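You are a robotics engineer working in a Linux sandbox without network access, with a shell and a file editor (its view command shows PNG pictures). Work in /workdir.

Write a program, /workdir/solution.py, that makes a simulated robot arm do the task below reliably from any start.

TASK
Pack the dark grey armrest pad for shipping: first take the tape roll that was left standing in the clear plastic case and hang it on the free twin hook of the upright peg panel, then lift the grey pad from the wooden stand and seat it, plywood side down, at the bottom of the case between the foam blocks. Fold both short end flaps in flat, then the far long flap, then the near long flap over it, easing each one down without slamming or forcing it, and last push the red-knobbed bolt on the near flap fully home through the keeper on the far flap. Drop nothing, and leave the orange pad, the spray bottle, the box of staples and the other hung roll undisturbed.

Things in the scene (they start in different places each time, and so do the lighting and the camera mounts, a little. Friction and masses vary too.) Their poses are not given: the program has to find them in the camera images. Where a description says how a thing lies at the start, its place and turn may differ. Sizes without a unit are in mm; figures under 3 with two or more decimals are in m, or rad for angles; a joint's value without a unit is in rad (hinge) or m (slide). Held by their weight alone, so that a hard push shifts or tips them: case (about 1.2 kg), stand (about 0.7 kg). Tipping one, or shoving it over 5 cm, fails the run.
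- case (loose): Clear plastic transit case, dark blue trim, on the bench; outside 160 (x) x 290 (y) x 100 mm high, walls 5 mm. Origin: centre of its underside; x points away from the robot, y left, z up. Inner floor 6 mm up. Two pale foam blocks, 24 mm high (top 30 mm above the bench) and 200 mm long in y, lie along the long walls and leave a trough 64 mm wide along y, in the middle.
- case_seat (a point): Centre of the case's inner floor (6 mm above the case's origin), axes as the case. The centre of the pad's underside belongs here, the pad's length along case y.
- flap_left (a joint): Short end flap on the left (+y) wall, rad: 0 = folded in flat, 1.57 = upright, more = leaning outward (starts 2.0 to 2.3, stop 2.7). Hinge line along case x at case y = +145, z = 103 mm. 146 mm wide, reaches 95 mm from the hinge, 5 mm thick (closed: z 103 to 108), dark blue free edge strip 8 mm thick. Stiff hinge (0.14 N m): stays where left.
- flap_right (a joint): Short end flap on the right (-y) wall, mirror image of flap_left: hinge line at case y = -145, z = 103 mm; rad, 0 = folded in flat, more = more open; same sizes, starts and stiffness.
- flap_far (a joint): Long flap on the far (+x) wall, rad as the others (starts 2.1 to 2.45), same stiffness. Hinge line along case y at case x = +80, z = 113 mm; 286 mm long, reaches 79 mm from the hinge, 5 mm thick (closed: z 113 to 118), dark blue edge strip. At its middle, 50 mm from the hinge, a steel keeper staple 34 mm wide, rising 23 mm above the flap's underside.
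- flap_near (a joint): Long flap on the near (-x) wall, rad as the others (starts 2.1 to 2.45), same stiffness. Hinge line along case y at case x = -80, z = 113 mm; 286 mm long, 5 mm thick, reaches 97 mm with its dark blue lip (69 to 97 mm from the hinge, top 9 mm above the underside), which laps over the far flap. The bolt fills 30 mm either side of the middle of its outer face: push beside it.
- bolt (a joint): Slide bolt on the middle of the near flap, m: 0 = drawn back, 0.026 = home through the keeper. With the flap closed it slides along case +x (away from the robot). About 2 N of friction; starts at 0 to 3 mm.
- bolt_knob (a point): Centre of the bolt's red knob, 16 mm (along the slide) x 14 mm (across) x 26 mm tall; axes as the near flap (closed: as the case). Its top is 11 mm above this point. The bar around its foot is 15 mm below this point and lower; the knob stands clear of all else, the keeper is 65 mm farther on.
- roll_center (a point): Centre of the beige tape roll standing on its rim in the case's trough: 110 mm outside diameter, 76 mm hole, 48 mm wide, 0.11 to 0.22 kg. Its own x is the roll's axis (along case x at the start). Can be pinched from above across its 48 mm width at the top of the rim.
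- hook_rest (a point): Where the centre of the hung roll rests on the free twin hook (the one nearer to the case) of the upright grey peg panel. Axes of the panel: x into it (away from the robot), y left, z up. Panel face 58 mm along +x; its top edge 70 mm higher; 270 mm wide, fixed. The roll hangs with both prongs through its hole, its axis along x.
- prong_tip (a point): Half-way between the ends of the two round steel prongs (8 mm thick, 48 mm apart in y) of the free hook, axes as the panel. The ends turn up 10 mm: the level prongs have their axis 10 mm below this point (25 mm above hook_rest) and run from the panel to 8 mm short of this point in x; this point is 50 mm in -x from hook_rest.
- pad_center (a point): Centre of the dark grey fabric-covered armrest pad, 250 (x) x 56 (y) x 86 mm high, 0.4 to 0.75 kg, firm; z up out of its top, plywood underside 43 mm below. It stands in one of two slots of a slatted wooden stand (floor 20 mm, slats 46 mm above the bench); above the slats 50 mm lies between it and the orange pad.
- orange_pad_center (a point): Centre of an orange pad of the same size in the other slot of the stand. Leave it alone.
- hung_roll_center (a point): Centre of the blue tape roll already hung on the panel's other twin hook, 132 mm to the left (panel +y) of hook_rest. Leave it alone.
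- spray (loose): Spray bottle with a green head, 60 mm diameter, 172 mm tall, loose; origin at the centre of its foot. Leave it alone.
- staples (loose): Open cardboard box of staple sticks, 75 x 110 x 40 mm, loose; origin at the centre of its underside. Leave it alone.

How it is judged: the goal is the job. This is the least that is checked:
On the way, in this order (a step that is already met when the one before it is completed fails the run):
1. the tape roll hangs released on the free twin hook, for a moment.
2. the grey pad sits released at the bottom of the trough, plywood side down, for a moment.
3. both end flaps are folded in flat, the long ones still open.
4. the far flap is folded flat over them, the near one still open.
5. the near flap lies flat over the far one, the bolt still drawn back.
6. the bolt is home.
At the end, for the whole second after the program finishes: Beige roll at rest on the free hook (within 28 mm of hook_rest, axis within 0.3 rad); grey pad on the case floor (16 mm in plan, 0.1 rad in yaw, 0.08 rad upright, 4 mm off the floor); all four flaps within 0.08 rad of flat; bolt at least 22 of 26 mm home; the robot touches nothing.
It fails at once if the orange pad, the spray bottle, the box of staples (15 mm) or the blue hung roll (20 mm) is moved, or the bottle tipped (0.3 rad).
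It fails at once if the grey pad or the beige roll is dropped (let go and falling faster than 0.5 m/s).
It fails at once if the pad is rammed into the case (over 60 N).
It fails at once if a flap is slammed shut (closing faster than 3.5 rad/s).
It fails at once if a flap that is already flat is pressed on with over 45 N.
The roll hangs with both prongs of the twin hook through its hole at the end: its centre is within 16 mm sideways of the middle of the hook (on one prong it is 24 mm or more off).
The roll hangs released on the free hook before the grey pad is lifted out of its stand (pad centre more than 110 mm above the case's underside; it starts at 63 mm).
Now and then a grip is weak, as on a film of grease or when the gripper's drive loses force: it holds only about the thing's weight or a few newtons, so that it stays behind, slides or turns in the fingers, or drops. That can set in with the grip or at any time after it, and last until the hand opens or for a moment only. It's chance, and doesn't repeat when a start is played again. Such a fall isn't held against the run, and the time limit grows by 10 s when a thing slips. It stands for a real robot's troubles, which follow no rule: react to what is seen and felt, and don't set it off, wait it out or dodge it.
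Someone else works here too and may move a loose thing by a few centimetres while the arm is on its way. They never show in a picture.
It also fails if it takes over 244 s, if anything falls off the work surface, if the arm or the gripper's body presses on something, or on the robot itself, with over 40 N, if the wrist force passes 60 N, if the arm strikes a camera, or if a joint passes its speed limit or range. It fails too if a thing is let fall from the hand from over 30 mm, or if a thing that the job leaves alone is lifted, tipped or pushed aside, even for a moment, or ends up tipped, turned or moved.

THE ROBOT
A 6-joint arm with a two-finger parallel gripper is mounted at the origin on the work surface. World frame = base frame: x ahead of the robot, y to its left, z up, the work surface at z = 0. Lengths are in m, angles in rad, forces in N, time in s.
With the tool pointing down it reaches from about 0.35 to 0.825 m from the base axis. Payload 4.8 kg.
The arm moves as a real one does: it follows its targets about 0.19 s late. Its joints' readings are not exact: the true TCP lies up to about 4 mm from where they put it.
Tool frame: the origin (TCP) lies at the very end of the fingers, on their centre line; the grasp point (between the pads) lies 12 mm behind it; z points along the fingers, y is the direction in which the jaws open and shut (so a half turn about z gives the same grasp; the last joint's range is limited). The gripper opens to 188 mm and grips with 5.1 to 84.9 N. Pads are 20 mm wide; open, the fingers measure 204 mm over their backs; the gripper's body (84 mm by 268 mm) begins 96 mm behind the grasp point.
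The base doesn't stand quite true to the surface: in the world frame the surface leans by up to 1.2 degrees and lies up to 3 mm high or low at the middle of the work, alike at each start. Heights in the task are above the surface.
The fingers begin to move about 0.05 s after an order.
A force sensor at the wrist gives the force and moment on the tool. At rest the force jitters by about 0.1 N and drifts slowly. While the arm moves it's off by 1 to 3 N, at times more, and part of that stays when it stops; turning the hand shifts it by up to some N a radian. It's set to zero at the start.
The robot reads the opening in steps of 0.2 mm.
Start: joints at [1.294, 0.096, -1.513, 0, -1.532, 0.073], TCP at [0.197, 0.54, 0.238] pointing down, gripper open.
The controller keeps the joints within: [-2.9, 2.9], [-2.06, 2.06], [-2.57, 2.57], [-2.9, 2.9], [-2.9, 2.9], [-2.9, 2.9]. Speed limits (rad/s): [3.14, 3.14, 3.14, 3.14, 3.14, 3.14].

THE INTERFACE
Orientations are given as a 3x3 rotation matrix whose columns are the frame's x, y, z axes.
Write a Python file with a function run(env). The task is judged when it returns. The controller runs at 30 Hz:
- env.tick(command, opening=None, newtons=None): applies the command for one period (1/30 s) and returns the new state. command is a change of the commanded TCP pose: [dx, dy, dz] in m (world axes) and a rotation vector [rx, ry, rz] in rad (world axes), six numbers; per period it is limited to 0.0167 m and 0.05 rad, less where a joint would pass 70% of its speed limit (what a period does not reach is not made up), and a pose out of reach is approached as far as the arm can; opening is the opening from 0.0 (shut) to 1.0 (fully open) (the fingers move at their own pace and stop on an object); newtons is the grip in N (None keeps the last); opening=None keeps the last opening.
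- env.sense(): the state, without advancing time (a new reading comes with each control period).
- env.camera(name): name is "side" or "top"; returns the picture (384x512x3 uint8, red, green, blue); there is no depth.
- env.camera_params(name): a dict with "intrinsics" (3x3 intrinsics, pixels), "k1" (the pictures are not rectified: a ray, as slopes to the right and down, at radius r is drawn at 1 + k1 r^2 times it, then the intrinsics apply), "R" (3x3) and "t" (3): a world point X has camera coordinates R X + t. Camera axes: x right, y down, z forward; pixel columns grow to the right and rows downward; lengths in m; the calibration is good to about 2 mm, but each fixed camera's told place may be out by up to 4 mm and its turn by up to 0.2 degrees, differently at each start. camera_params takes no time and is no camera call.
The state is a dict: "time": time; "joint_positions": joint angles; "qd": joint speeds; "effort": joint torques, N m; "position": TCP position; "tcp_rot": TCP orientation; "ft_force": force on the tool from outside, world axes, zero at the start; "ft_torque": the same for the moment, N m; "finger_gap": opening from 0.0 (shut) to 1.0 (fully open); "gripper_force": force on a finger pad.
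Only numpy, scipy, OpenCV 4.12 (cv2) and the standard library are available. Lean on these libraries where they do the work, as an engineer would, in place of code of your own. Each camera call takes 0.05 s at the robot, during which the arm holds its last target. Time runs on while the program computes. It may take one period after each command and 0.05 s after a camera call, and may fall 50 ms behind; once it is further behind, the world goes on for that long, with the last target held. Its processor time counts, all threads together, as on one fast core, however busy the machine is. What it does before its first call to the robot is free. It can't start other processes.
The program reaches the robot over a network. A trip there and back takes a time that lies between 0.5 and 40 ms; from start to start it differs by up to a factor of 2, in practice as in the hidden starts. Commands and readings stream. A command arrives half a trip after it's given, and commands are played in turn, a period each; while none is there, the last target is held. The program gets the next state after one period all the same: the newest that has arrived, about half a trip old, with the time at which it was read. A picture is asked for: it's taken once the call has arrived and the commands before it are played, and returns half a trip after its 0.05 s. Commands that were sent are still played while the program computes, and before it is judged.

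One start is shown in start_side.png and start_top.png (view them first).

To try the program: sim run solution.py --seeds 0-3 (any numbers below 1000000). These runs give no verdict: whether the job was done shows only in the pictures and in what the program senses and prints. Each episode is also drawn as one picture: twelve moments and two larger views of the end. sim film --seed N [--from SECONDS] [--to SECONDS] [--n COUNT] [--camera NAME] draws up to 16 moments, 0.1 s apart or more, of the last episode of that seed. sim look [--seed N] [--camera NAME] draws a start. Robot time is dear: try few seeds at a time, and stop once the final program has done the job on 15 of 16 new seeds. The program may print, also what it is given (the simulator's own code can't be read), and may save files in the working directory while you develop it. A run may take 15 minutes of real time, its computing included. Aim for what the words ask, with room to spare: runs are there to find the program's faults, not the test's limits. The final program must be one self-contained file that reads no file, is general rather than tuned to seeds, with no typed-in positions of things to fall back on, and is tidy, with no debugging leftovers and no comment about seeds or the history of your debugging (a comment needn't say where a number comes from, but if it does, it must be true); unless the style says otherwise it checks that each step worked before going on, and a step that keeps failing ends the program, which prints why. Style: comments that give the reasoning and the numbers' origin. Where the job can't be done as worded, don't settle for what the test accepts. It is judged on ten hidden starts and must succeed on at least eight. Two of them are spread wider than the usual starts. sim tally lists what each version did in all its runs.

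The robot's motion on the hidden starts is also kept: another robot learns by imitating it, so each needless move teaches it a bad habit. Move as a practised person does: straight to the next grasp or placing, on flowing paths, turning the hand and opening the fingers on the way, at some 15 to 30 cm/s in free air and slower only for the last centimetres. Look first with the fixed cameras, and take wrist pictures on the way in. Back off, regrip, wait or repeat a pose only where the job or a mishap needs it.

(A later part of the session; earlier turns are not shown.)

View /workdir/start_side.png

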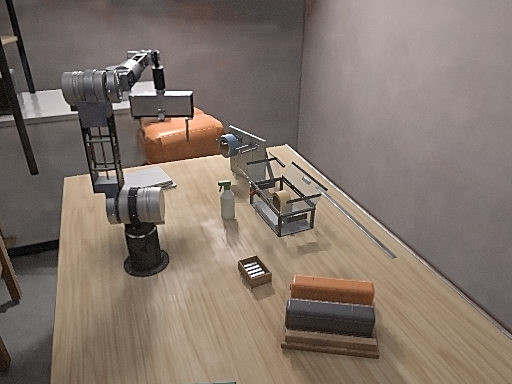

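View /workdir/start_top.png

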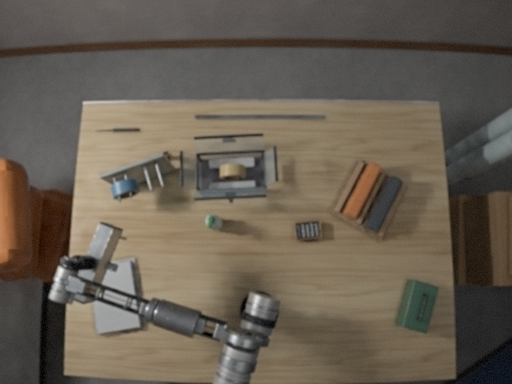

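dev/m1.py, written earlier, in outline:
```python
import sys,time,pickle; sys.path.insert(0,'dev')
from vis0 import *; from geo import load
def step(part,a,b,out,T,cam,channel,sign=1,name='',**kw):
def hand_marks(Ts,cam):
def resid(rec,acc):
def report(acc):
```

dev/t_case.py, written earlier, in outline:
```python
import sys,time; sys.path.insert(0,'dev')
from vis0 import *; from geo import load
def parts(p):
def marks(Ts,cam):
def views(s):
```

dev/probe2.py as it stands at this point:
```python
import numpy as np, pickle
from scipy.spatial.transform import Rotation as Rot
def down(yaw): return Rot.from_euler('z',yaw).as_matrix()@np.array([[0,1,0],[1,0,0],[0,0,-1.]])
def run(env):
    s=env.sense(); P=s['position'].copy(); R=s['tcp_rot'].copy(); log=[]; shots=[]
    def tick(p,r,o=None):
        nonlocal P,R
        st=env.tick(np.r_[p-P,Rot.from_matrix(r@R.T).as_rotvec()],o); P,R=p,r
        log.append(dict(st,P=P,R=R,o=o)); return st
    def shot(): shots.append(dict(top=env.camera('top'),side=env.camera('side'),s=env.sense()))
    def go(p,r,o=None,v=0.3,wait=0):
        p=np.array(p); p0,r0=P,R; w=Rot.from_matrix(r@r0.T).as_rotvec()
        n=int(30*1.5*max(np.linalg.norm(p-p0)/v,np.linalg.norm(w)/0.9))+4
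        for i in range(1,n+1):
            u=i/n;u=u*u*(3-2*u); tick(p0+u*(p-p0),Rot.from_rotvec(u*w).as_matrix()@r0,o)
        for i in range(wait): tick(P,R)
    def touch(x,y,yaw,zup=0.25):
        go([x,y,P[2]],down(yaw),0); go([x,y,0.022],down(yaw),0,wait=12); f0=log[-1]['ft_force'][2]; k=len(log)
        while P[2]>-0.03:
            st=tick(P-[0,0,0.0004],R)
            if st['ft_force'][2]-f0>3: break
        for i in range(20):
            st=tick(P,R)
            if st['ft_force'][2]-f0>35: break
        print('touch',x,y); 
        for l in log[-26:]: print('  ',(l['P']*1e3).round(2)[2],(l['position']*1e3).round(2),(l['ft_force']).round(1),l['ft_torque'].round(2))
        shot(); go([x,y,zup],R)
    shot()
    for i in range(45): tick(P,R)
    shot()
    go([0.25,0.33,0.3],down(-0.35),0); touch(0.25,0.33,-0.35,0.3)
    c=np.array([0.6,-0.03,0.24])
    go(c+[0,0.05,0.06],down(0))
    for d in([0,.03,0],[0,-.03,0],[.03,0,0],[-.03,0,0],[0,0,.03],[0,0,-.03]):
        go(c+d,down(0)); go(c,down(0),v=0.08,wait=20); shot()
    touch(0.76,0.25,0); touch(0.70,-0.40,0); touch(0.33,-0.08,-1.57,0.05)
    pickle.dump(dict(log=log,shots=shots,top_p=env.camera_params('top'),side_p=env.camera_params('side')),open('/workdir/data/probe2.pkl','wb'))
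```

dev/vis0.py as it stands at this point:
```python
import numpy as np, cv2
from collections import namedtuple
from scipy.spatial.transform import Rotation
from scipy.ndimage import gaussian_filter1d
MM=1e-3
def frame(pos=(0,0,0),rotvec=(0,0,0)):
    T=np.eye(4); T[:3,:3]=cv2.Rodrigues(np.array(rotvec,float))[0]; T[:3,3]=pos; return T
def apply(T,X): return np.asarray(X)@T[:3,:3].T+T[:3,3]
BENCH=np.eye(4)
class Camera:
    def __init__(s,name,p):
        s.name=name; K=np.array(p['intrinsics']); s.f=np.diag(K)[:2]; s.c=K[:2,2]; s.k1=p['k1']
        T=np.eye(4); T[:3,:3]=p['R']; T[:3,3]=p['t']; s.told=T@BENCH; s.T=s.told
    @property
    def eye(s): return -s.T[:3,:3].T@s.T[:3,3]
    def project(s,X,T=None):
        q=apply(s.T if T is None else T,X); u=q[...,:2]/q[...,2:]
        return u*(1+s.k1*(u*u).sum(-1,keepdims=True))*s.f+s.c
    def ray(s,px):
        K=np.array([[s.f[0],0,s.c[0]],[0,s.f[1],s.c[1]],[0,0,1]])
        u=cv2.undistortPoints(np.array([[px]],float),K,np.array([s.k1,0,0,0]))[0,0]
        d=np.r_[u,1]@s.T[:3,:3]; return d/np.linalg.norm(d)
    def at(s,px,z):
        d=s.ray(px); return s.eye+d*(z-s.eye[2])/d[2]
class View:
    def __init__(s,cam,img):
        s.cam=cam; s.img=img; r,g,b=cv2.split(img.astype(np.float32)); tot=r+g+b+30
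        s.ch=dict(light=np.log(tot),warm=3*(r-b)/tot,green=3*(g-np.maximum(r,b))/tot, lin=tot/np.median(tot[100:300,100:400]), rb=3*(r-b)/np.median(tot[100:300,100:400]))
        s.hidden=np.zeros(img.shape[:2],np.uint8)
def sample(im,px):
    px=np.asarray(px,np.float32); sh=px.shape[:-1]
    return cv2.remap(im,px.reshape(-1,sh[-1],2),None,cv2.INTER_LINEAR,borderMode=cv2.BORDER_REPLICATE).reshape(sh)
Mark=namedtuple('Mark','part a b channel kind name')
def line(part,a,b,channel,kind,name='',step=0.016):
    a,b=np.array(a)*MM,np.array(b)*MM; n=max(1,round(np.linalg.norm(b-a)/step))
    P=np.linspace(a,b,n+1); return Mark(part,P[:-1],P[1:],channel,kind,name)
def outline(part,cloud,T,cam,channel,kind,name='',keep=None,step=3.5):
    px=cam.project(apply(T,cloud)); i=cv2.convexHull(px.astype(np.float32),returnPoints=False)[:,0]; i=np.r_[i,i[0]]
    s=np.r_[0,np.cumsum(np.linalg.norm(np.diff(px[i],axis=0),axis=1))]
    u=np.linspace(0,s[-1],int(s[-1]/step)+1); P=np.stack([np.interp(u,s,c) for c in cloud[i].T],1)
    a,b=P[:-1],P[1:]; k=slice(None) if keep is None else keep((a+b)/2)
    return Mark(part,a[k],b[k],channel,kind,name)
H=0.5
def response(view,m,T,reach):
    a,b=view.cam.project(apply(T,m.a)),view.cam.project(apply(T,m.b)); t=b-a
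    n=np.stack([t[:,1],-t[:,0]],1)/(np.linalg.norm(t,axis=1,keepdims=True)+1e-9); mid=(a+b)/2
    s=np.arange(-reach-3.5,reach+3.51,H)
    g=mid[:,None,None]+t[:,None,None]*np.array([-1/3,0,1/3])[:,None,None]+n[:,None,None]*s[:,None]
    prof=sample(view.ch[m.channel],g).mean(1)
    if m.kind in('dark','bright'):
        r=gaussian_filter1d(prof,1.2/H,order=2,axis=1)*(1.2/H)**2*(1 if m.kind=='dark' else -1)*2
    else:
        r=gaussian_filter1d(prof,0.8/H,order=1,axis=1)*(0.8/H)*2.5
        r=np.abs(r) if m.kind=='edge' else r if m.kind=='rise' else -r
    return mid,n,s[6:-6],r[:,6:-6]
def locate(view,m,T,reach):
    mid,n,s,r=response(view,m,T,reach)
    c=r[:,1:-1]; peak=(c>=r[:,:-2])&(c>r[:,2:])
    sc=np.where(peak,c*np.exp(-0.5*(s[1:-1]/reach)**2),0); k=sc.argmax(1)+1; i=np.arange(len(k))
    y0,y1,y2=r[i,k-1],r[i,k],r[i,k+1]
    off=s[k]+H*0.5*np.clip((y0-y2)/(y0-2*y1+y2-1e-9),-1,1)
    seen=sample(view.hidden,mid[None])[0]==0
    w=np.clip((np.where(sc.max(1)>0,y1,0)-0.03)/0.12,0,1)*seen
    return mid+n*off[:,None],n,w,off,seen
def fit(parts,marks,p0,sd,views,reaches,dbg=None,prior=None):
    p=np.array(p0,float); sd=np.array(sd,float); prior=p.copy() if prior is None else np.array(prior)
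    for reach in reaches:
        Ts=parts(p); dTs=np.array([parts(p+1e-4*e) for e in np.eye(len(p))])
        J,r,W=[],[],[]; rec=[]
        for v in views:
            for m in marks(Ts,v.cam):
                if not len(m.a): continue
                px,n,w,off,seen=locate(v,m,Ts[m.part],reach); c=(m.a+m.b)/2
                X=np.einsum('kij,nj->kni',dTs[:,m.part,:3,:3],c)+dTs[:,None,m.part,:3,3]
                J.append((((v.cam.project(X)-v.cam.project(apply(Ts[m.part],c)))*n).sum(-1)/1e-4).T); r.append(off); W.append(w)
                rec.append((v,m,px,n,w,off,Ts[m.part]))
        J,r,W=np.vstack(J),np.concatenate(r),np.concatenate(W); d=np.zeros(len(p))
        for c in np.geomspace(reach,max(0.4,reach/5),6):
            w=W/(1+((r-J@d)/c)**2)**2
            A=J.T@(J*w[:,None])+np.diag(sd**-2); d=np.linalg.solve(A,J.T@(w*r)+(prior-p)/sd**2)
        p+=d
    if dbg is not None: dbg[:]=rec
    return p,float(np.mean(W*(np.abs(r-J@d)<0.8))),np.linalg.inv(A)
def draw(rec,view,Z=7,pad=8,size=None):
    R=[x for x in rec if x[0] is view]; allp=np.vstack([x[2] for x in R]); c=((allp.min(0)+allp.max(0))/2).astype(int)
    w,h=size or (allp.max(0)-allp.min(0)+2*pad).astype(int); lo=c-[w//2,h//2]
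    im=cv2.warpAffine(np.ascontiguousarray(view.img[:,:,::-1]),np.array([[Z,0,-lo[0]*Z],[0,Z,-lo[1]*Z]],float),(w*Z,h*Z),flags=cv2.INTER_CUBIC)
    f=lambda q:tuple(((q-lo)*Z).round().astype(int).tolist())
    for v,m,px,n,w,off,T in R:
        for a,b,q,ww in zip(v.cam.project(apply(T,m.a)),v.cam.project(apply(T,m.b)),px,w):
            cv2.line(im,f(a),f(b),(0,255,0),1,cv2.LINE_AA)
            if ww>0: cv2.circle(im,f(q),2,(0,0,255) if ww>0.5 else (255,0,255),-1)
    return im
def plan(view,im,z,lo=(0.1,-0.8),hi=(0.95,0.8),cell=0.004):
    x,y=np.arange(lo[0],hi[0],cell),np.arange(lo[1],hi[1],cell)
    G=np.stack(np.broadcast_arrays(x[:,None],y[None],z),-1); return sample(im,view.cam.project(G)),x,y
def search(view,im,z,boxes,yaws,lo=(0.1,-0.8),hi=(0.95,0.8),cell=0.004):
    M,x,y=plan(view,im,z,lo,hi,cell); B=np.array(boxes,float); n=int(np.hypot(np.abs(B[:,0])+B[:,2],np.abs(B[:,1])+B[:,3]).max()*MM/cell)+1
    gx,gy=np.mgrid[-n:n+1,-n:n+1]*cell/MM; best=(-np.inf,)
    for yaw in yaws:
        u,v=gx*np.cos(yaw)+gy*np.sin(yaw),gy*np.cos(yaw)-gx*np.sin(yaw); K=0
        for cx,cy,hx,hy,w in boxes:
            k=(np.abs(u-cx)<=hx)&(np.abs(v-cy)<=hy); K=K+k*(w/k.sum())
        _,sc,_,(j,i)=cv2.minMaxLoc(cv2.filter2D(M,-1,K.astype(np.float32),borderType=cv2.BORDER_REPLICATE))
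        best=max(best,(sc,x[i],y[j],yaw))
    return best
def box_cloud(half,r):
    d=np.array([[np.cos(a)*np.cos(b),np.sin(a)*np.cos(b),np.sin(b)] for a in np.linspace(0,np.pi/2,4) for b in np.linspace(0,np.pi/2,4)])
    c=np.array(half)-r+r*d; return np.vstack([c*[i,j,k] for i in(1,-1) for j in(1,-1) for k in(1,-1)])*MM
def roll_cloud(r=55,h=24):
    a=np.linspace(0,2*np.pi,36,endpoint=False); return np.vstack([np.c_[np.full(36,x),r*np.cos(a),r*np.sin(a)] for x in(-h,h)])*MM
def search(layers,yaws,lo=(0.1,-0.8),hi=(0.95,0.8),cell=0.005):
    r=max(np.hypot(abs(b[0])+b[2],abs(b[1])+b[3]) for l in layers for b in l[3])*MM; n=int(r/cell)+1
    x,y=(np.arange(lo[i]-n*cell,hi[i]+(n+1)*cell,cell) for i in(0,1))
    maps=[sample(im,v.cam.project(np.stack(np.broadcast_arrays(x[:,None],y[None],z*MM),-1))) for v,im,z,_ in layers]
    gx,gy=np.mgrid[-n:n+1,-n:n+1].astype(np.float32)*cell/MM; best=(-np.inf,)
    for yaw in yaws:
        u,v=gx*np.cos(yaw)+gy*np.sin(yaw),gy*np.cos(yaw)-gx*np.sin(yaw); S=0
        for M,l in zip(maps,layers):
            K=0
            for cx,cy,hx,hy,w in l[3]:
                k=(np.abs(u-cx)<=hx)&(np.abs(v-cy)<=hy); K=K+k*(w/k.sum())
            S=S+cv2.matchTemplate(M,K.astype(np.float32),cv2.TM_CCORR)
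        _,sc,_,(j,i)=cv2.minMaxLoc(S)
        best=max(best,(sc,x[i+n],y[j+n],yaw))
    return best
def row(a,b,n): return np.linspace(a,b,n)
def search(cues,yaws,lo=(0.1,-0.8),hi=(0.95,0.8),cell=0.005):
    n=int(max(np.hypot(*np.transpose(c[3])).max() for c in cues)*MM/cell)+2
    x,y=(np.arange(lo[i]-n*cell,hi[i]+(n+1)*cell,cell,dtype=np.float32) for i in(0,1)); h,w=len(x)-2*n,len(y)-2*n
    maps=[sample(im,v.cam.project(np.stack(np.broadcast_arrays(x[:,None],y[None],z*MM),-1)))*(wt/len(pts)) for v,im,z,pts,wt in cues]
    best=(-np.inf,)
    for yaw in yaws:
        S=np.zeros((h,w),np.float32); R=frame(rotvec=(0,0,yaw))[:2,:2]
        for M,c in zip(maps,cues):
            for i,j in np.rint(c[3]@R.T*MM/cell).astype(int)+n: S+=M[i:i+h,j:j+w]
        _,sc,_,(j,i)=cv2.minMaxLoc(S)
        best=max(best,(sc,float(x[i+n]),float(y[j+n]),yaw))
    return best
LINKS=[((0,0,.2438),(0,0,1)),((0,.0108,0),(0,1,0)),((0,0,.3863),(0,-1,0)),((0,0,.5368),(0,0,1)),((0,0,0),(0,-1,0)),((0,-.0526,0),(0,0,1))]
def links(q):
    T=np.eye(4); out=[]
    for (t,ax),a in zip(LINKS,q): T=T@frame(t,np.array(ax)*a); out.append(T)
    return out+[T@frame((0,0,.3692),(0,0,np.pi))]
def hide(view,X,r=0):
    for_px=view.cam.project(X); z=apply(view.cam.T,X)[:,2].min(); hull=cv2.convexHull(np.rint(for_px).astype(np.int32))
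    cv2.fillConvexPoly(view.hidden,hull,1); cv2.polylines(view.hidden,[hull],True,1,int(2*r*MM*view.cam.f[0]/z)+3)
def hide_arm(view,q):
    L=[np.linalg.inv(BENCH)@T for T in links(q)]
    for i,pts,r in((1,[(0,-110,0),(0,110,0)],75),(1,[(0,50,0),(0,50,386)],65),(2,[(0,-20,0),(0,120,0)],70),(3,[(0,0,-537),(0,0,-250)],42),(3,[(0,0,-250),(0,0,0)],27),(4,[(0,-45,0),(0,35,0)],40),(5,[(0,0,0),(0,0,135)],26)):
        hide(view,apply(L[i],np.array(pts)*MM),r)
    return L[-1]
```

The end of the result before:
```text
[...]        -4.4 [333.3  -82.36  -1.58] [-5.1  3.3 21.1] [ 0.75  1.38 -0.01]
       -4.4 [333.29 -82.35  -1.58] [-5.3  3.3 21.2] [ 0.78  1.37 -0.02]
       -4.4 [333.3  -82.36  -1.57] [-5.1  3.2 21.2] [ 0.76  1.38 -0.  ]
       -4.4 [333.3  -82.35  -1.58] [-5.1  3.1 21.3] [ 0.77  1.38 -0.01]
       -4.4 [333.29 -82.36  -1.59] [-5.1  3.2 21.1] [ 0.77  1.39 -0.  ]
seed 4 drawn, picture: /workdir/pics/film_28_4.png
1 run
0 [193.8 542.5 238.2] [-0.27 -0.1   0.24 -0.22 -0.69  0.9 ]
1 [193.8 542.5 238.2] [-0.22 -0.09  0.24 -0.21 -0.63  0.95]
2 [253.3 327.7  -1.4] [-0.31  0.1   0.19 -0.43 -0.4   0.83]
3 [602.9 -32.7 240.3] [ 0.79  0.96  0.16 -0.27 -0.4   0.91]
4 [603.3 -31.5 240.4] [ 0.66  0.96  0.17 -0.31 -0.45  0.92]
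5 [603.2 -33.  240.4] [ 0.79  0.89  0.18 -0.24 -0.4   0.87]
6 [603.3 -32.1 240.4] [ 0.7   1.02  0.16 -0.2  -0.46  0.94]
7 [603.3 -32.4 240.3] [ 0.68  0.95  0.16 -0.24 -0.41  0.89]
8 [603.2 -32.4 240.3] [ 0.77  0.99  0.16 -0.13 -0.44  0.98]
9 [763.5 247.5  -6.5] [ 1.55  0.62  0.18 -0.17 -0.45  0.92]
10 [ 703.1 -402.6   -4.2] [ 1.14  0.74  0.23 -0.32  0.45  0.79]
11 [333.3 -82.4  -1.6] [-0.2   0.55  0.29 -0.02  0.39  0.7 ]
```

```bash
cd /workdir; python3 - <<'E'
import sys; sys.path.insert(0,'dev')
from m1 import *
d=pickle.load(open('data/probe2.pkl','rb'))
Q0=np.array([1.294,0.096,-1.513,0,-1.532,0.073]); off=d['shots'][0]['s']['joint_positions']-Q0; print(off,links(Q0)[-1][:3,3])
L=d['log']; pts=[]
for i in range(1,len(L)):
    if L[i]['position'][2]<0.005 and L[i]['ft_force'][2]>3 and max(l['ft_force'][2] for l in L[i-10:i])<3:
        T=links(L[i]['joint_positions']-off)[-1]; pts.append(T[:3,3]); print(L[i]['position'],T[:3,3])
pts=np.array(pts); A=np.c_[np.ones(4),pts[:,:2]]; c=np.linalg.lstsq(A,pts[:,2],rcond=None)[0]; print(c,A@c-pts[:,2])
for k,sh in enumerate(d['shots']):
    st=sh['s']; o=[]
    for n in('top','side'):
        v=View(Camera(n,d[n+'_p']),sh[n]); T=hide_arm(v,st['joint_positions']-off)
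        if n=='side': v.hidden[:]=0
        s,q,p=hand_shift(v,T); o+=[*s,q]
    print(k,(st['position']*1e3).round(1),np.round(o,2))
E
sed -i 's/^BENCH=np.eye(4)/BENCH=frame((0,0,0.0020),(-0.0024,0.0100,0))/' dev/vis0.py
cat > dev/m2.py <<'E'
import sys; sys.path.insert(0,'dev')
from m1 import *
import t_case
def views(s):
    d=load(s); return [View(Camera(n,d[n+'_p']),d[n][0]) for n in('top','side')]
def pose(p): return frame(p[:3],(0,0,p[3]))
def wood(v): return np.median(v.ch['warm'][120:280,100:400])
ROLL=roll_cloud()
def panel_parts(p): T=pose(p); return np.array([T,T@frame((p[4],0.132,0))])
def panel_marks(Ts,cam):
    T=Ts[0]; kw=dict(step=0.012)
    M=[outline(1,ROLL,Ts[1],cam,'rb','rise','blue',keep=lambda X:(X[:,0]>0)|(X[:,2]>0.01))]
    if cam.name=='top':
        M+=[line(0,(-40,y,25),(45,y,25),'rb','dark','prong%d'%(y>0),**kw) for y in(-24,24)]
        M+=[step(0,(68,-120,70),(68,190,70),(1,0,0),T,cam,'rb',name='back')]
    else:
        M+=[line(0,(63,-60,70),(63,190,70),'lin','bright','top'),step(0,(68,-69,60),(68,-69,-170),(1,0,0),T,cam,'rb',name='end')]
    return M
def find_panel(vs,rec=None):
    top,side=vs
    blue=[cv2.GaussianBlur(np.clip(-v.ch['warm']-0.05,0,0.2)*5,(0,0),1) for v in vs]; grey=np.clip(1-top.ch['warm']/wood(top),0,0.7)
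    disc=np.array([(x,y) for x in(-15,0,15) for y in(-40,-20,0,20,40)])
    cues=[(top,blue[0],225,disc+(0,132),1),(side,blue[1],215,disc+(10,132),0.5),(top,grey,255,row((60,-60),(60,195),14),1),(top,grey,255,row((80,-60),(80,195),14),-1),
      (top,grey,220,np.vstack([row((-40,y),(30,y),5) for y in(-24,24)]),1),(top,grey,220,np.vstack([row((-40,y),(10,y),4) for y in(-44,0,44)]),-1)]
    sc,x,y,yaw=search(cues,np.arange(-0.4,0.9,0.05),(0.25,0.1),(0.8,0.7))
    return fit(panel_parts,panel_marks,[x,y,0.195,yaw,0],[.02,.02,.02,.1,.015],vs,(4,3,2,1.5),rec),sc
PAD=box_cloud((125,28,43),10)
def pad_marks_for(sign):
    def marks(Ts,cam):
        return [outline(0,PAD,Ts[0],cam,'rb','rise' if sign>0 else 'fall','pad',keep=lambda X:X[:,2]>-0.01)]
    return marks
def find_pad(vs,orange,rec=None):
    top=vs[0]; w=wood(top)
    m=np.clip((top.ch['warm']-w)/0.4,0,1) if orange else np.clip(1-top.ch['warm']/w,0,0.8)*np.clip((1.05-top.ch['lin'])/0.3,0,1)
    m=cv2.GaussianBlur(m,(0,0),1)
    cues=[(top,m,90,np.vstack([row((-115,y),(115,y),9) for y in(-20,0,20)]),1),(top,m,90,np.vstack([row((-115,y),(115,y),9) for y in(-48,48)]+[row((x,-20),(x,20),3) for x in(-140,140)]),-1)]
    sc,x,y,yaw=search(cues,np.arange(-1.0,0.5,0.06),(0.25,-0.75),(0.8,-0.15))
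    return fit(lambda p:pose(p)[None],pad_marks_for(-1 if orange else 1),[x,y,0.063,yaw],[.02,.02,.01,.1],vs,(4,3,2,1.5),rec),sc
def roll_marks(Ts,cam):
    return [outline(0,ROLL,Ts[0],cam,'rb','fall','roll')] if cam.name=='top' else [outline(0,ROLL,Ts[0],cam,'lin','edge','roll',keep=lambda X:X[:,2]>0)]
def find_roll(vs,case,rec=None):
    top=vs[0]; m=cv2.GaussianBlur(np.clip(top.ch['warm']/wood(top),0,1),(0,0),1)
    ys=np.arange(-85,86,3); G=np.array([(x,y,40) for x in(-15,0,15) for y in(-40,-20,0,20,40)])
    X=apply(pose(case),(G[None]+np.c_[0*ys,ys,0*ys+61][:,None])*MM); y=ys[sample(m,top.cam.project(X)).mean(1).argmax()]
    c=apply(pose(case),[0,y*MM,0.061])
    return fit(lambda p:pose(p)[None],roll_marks,[*c,case[3]],[.01,.01,.003,.05],vs,(4,3,2,1.5),rec),0
if __name__=='__main__':
  I={k:[] for k in 'pogr'}; acc={}
  for s in range(24):
    vs=views(s); print(s,end=' '); (c,q,_),_=t_case.find_case(vs,zs=0.003)
    for k,f,size in(('p',lambda r:find_panel(vs,r),(100,80)),('o',lambda r:find_pad(vs,1,r),(110,80)),('g',lambda r:find_pad(vs,0,r),(110,80)),('r',lambda r:find_roll(vs,c,r),(50,40))):
        rec=[];t=time.time(); (p,q,C),sc=f(rec)
        if k=='r': p=np.r_[apply(np.linalg.inv(pose(c)),p[:3]),p[3]-c[3]]
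        print(k,(p*1e3).round().astype(int),'%.2f %.2f'%(q,sc),end=' '); resid(rec,acc)
        I[k].append(np.hstack([draw(rec,v,8 if k=='r' else 4,size=size) for v in vs]))
    print()
  report(acc)
  for k,ims in I.items(): cv2.imwrite(f'/tmp/{k}.png',np.vstack([np.hstack(ims[i:i+2]) for i in range(0,10,2)]))
E
python3 dev/m2.py
```

View /tmp/p.png

View /tmp/g.png

View /tmp/r.png

```text
[ 0.0035  0.0004 -0.0002  0.0045  0.0032  0.0005] [0.197  0.5404 0.2386]
[ 0.2533  0.3276 -0.0013] [ 0.2552  0.3254 -0.001 ]
[ 0.7634  0.2475 -0.0064] [ 0.764   0.2431 -0.0059]
[ 0.7031 -0.4026 -0.0041] [ 0.7002 -0.406  -0.0036]
[ 0.3333 -0.0823 -0.0014] [ 0.3321 -0.0848 -0.0011]
[ 0.0021 -0.0095 -0.0023] [-0.0002  0.0001 -0.0001  0.0002]
0 [193.8 542.5 238.2] [-0.59  0.52  0.26 -0.79 -0.53  0.99]
1 [193.8 542.5 238.2] [-0.56  0.52  0.25 -0.78 -0.49  0.99]
2 [253.3 327.7  -1.4] [-0.54  0.19  0.24 -0.81 -0.43  0.83]
3 [602.9 -32.7 240.3] [ 0.03  0.77  0.16 -0.45 -0.62  0.83]
4 [603.3 -31.5 240.4] [-0.08  0.84  0.17 -0.46 -0.63  0.83]
5 [603.2 -33.  240.4] [-0.04  0.71  0.18 -0.4  -0.59  0.85]
6 [603.3 -32.1 240.4] [-0.09  0.86  0.16 -0.38 -0.66  0.89]
7 [603.3 -32.4 240.3] [-0.11  0.78  0.18 -0.42 -0.6   0.85]
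8 [603.2 -32.4 240.3] [-0.03  0.82  0.16 -0.28 -0.64  0.91]
9 [763.5 247.5  -6.5] [ 0.9   0.82  0.18 -0.62 -0.62  0.93]
10 [ 703.1 -402.6   -4.2] [ 0.49  0.36  0.25 -0.31  0.42  0.77]
11 [333.3 -82.4  -1.6] [-0.63  0.39  0.3   0.02  0.27  0.71]
0 p [519 460 163  99  -6] 0.50 2.19 o [ 536 -390   56   24] 0.83 0.54 g [ 527 -286   58   23] 0.81 0.71 r [  5  52  61 -10] 0.66 0.00 
1 p [458 423 172 255  -4] 0.50 2.13 o [ 566 -459   63 -129] 0.28 0.56 g [ 591 -362   50 -131] 0.78 0.68 r [-1  2 61  3] 0.42 0.00 
2 p [410 430 169 144  -7] 0.50 2.10 o [ 525 -455   63   38] 0.71 0.46 g [ 520 -351   64   57] 0.50 0.63 r [ 1 28 61 -5] 0.49 0.00 
3 p [522 391 166 269  -5] 0.59 2.31 o [ 439 -366   57 -332] 0.76 0.61 g [ 405 -469   63 -333] 0.71 0.72 r [ 0  1 61 -6] 0.66 0.00 
4 p [485 442 172 210  -6] 0.51 2.09 o [ 422 -541   59  -92] 0.69 0.56 g [ 430 -436   61  -88] 0.64 0.70 r [ 0 30 61  4] 0.63 0.00 
5 p [559 272 179 277  -2] 0.49 2.17 o [ 479 -379   60 -475] 0.48 0.68 g [ 424 -471   65 -468] 0.60 0.73 r [  3 -48  61  -1] 0.59 0.00 
6 p [492 393 177 367  -5] 0.52 2.02 o [ 446 -560   65   39] 0.77 0.67 g [ 441 -456   65   40] 0.66 0.64 r [ 4 19 62  2] 0.62 0.00 
7 p [510 326 169 185  -5] 0.47 2.22 o [ 475 -427   61 -294] 0.73 0.61 g [ 505 -331   65 -291] 0.71 0.73 r [ 1 43 61 -4] 0.48 0.00 
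8 p [614 356 162 123  -5] 0.52 2.07 o [ 391 -587   55 -225] 0.79 0.63 g [ 404 -481   57 -223] 0.70 0.73 r [ 0 -3 61  1] 0.78 0.00 
9 p [506 310 166 314  -4] 0.41 2.01 o [ 427 -340   58 -394] 0.58 0.61 g [ 386 -441   61 -392] 0.61 0.70 r [  2 -25  62  -2] 0.42 0.00 
10 p [532 408 175 233  -5] 0.45 2.04 o [ 476 -438   63 -313] 0.69 0.62 g [ 445 -541   65 -311] 0.60 0.70 r [ -2 -30  61   2] 0.50 0.00 
11 p [530 351 182 252  -4] 0.46 2.00 o [ 506 -404   61   22] 0.56 0.50 g [ 500 -508   64   27] 0.62 0.69 r [ 0 54 62 -3] 0.52 0.00 
12 p [485 492 166 261  -4] 0.44 2.17 o [ 521 -244   63  -48] 0.52 0.62 g [ 509 -352   65  -45] 0.58 0.72 r [  7 -30  61   4] 0.57 0.00 
13 p [504 394 168 343  -5] 0.42 2.01 o [ 425 -452   61 -126] 0.60 0.49 g [ 425 -348   62 -120] 0.61 0.69 r [ 1 56 61 -2] 0.45 0.00 
14 p [474 372 171 120  -4] 0.53 2.13 o [ 561 -471   58 -334] 0.79 0.60 g [ 592 -369   59 -333] 0.60 0.71 r [ 3  8 60  6] 0.64 0.00 
15 p [582 284 171 361  -3] 0.52 1.93 o [ 399 -495   58 -389] 0.78 0.50 g [ 432 -396   59 -396] 0.54 0.64 r [  2 -40  62  -2] 0.55 0.00 
16 p [540 380 176 309  -2] 0.53 2.21 o [ 411 -546   66 -227] 0.63 0.46 g [ 445 -447   65 -225] 0.63 0.72 r [  2 -55  61   9] 0.72 0.00 
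17 p [620 332 172 281  -4] 0.52 2.16 o [ 461 -378   55  -12] 0.75 0.65 g [ 469 -482   57  -12] 0.65 0.66 r [ -1 -10  61   3] 0.50 0.00 
18 p [495 292 181 316  -4] 0.54 2.19 o [ 552 -330   60    5] 0.41 0.62 g [ 555 -438   66   -7] 0.67 0.71 r [ 4 11 61  3] 0.65 0.00 
19 p [542 384 173 232  -5] 0.54 2.08 o [ 389 -421   58 -342] 0.79 0.57 g [ 413 -323   62 -338] 0.73 0.71 r [-1 28 61 -1] 0.49 0.00 
20 p [454 366 168 180  -6] 0.56 2.23 o [ 457 -557   62 -221] 0.70 0.54 g [ 477 -454   62 -221] 0.59 0.52 r [  0 -48  61   6] 0.52 0.00 
21 p [442 301 198 293  -4] 0.22 1.99 o [ 328 -558   52 -418] 0.80 0.55 g [ 373 -462   52 -412] 0.75 0.70 r [  2  61  61 -11] 0.55 0.00 
22 p [418 325 180 115   2] 0.38 1.87 o [ 503 -373   62 -191] 0.68 0.75 g [ 487 -477   61 -192] 0.59 0.67 r [ 0 60 62 -1] 0.65 0.00 
23 p [460 391 160 200  -6] 0.43 2.13 o [ 481 -505   60 -125] 0.74 0.52 g [ 480 -399   62 -119] 0.65 0.73 r [ 9 45 61 -6] 0.56 0.00 
('side', 'blue', 'rise') 24 med -0.03 mad 0.30 sd 0.49 w 0.58
('side', 'end', 'rise') 23 med -0.26 mad 0.61 sd 0.45 w 0.24
('side', 'pad', 'fall') 23 med -0.03 mad 0.04 sd 0.04 w 0.74
('side', 'pad', 'rise') 24 med -0.02 mad 0.02 sd 0.05 w 0.78
('side', 'roll', 'edge') 24 med 0.02 mad 0.07 sd 0.24 w 0.88
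('side', 'top', 'bright') 23 med 0.06 mad 0.03 sd 0.04 w 0.99
('top', 'back', 'fall') 24 med -0.09 mad 0.03 sd 0.29 w 0.54
('top', 'blue', 'rise') 24 med -0.10 mad 0.10 sd 0.11 w 0.91
('top', 'pad', 'fall') 24 med -0.03 mad 0.02 sd 0.03 w 0.75
('top', 'pad', 'rise') 24 med -0.03 mad 0.08 sd 0.07 w 0.56
('top', 'prong1', 'dark') 1 med 0.11 mad 0.00 sd 0.00 w 0.22
('top', 'roll', 'fall') 24 med -0.15 mad 0.07 sd 0.13 w 0.61
```

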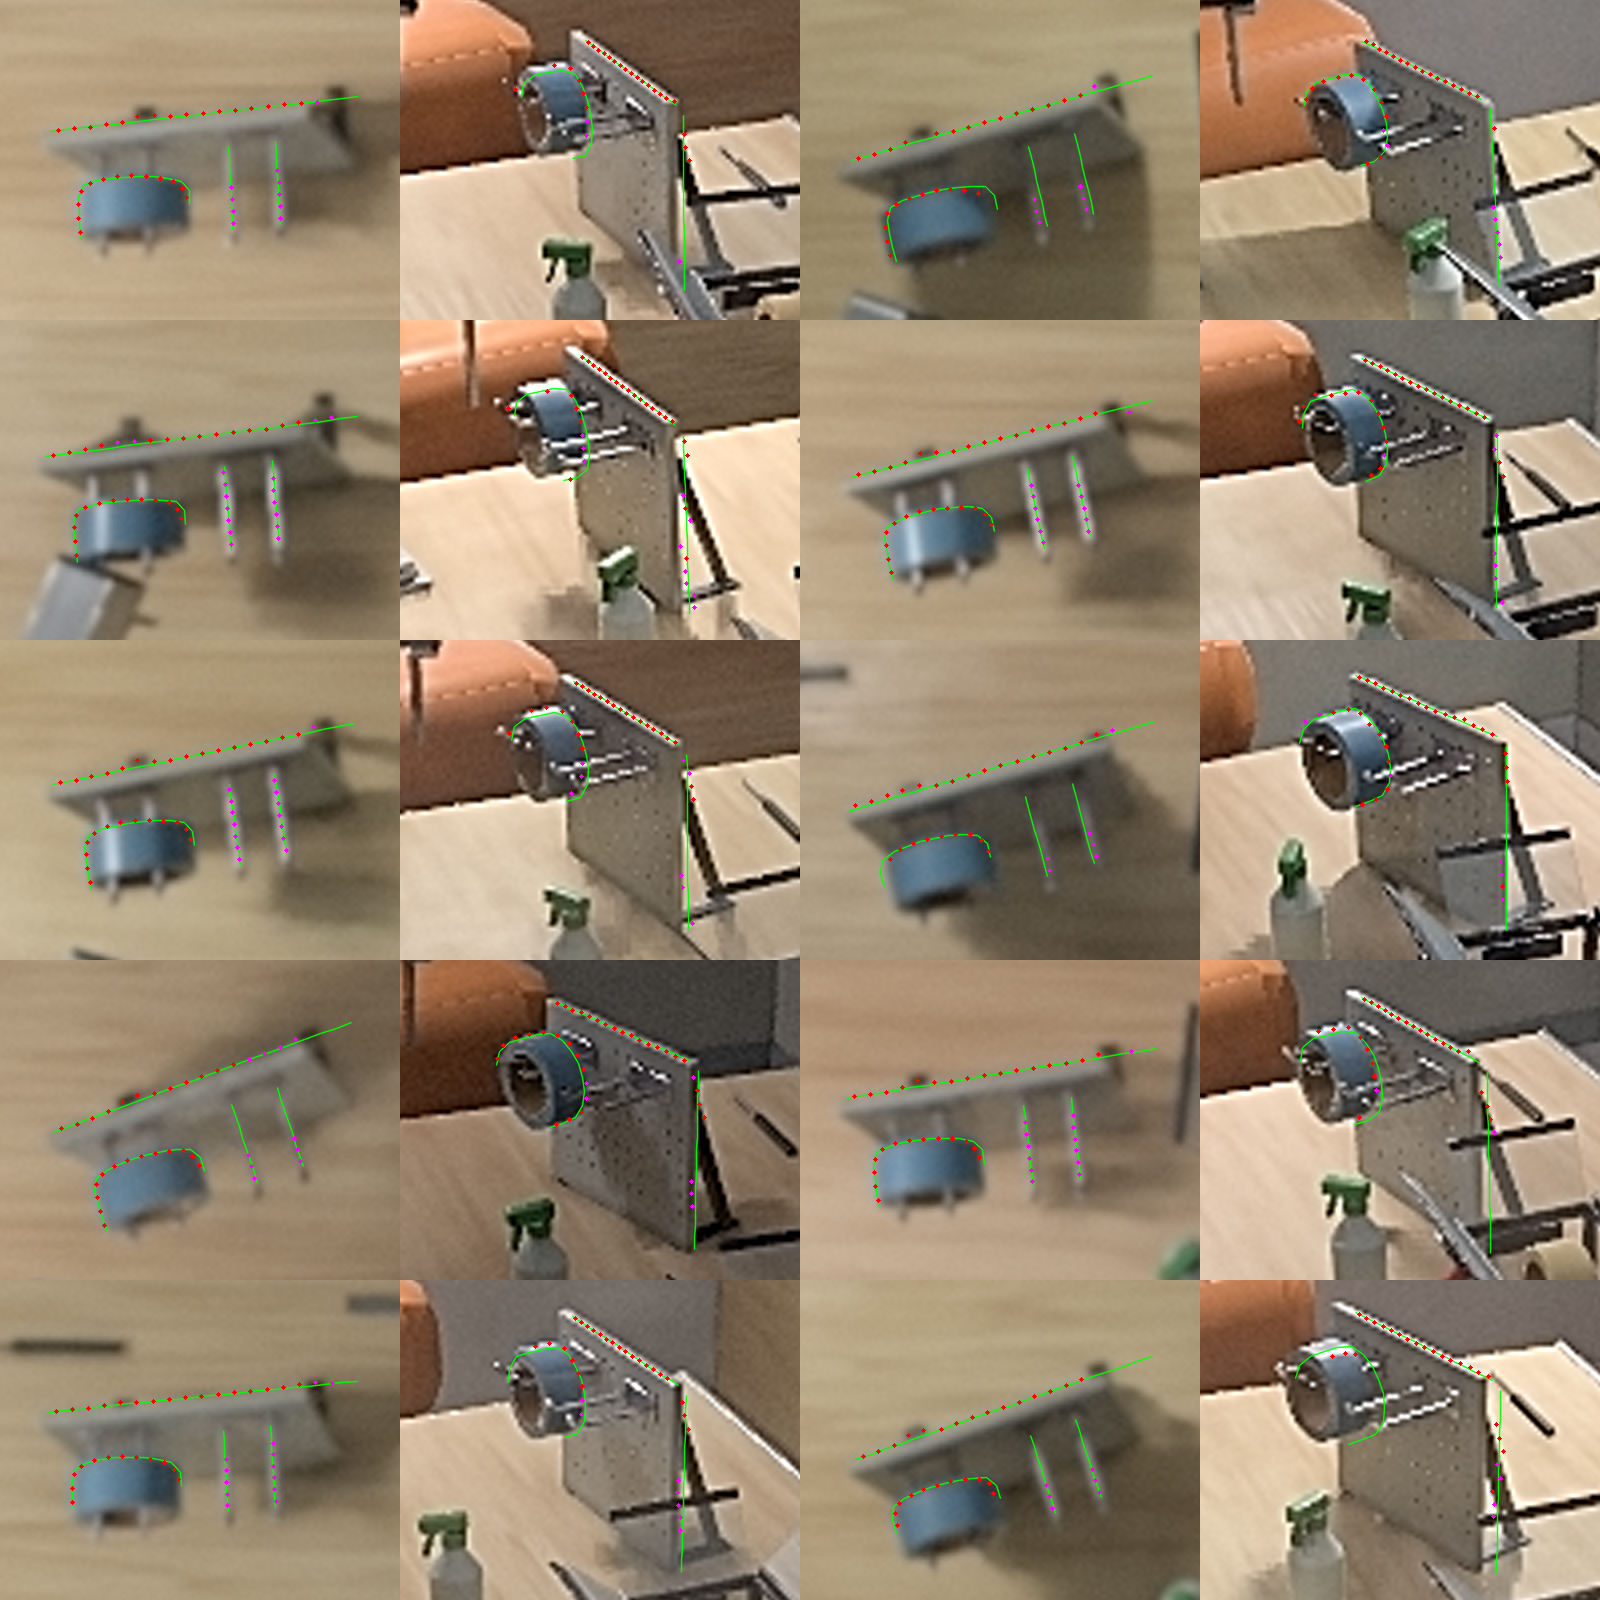

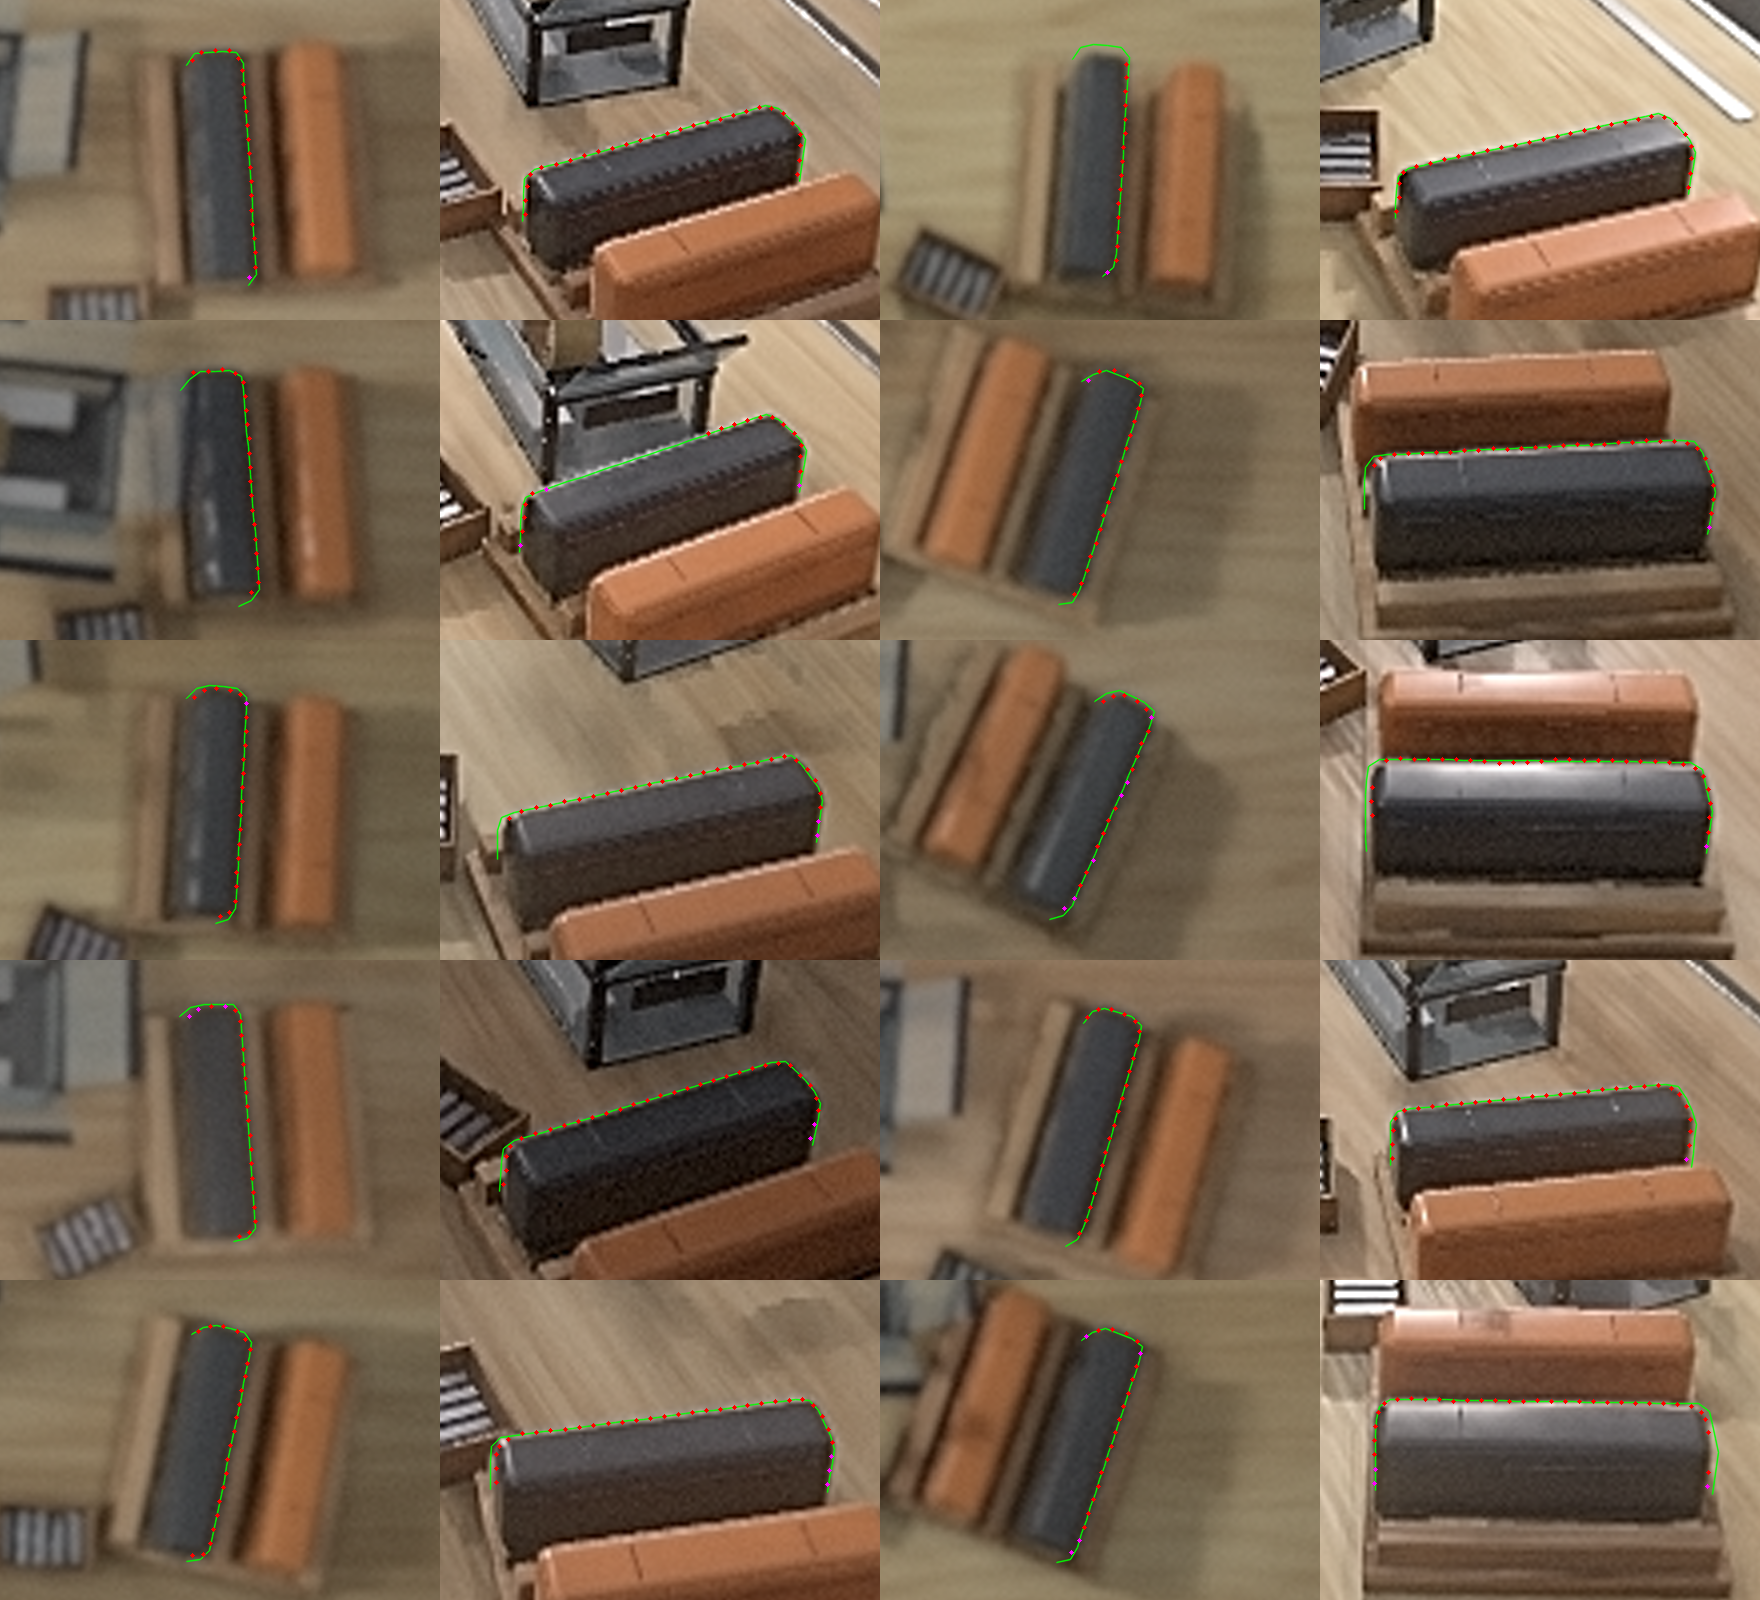

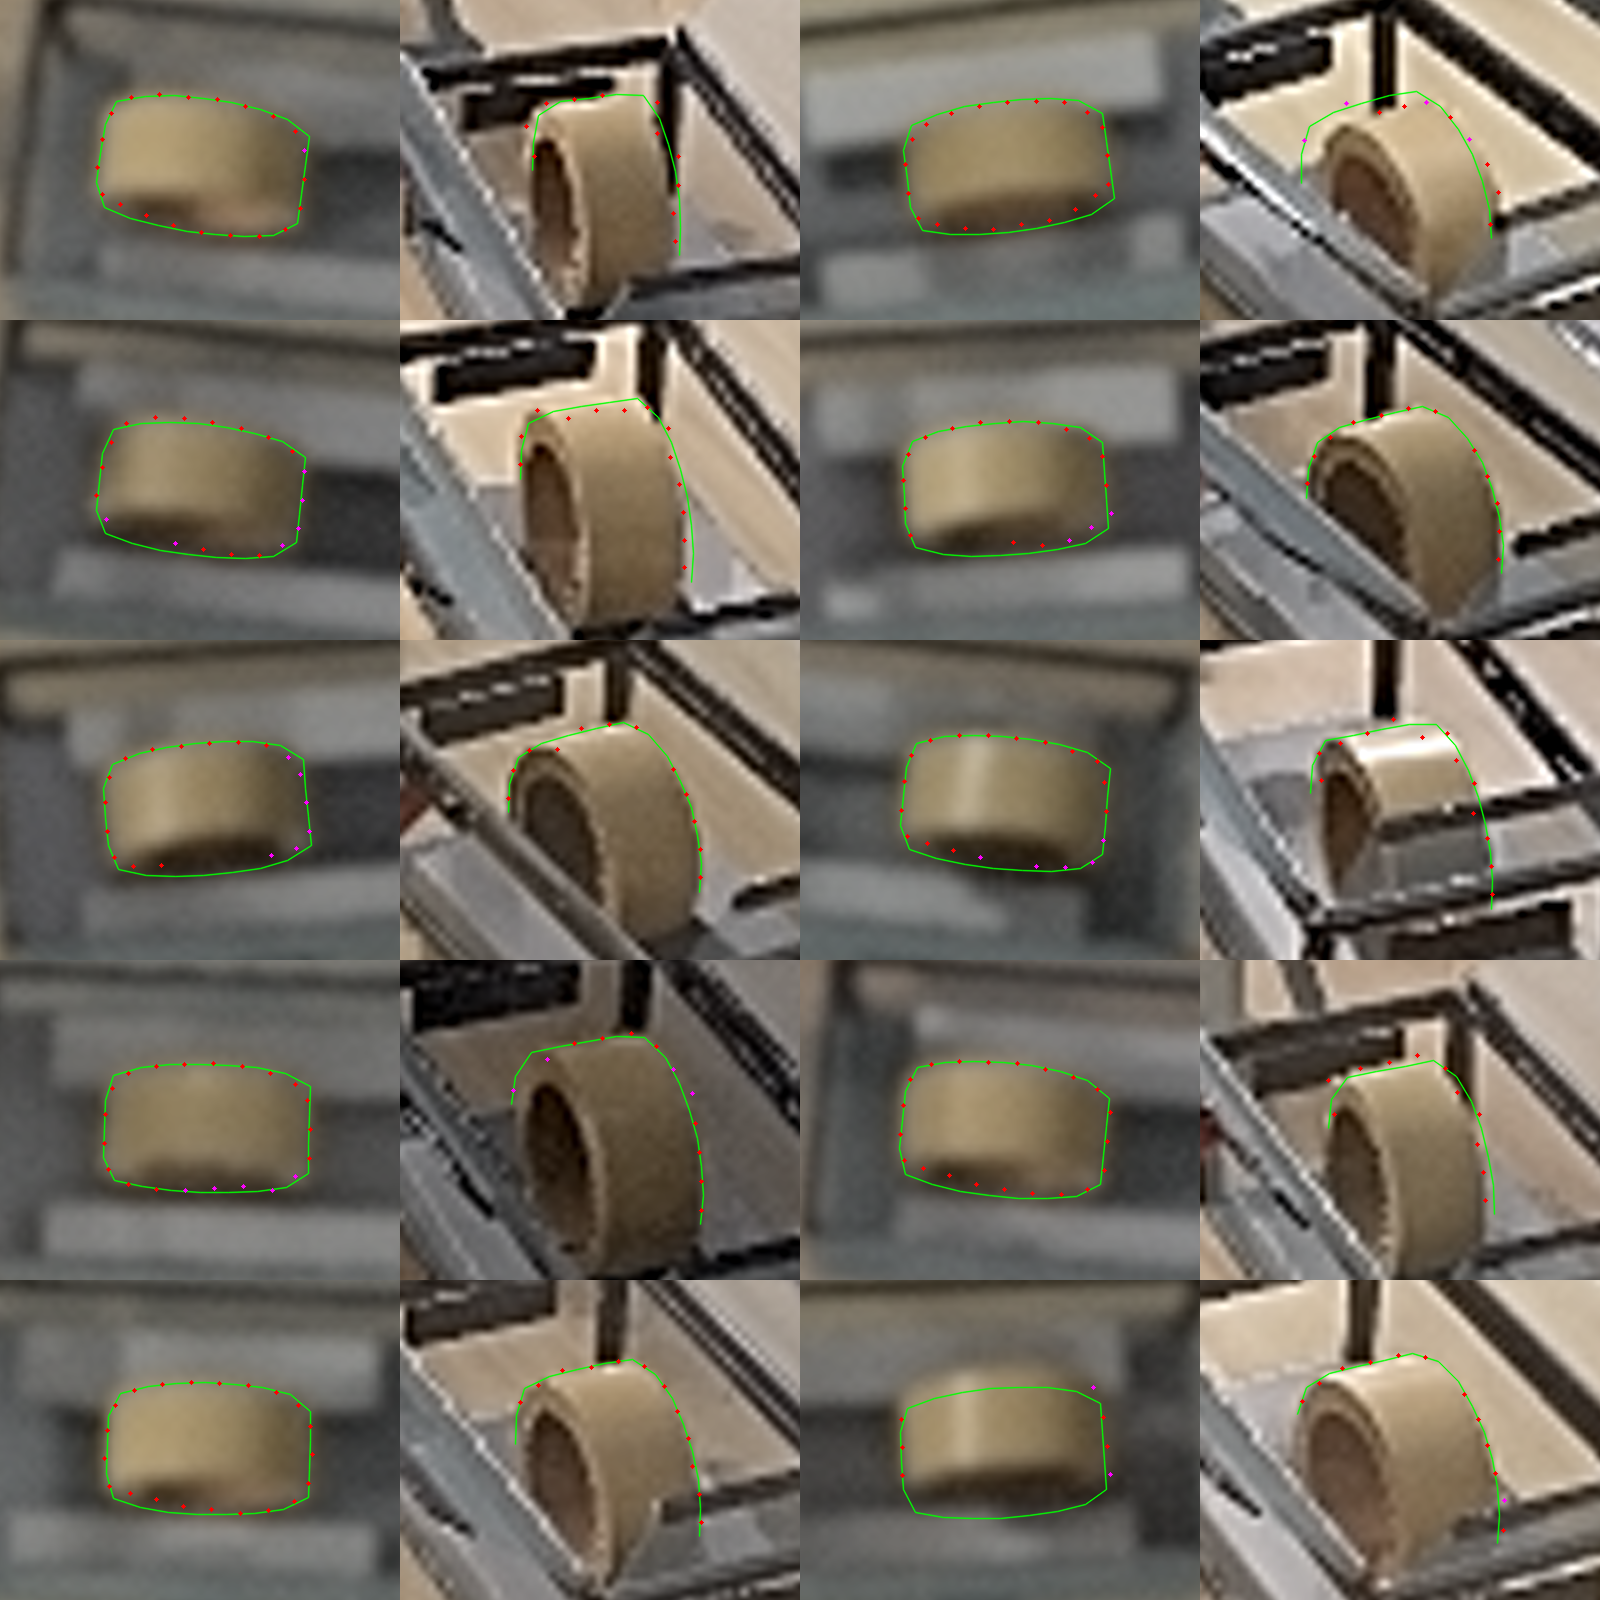

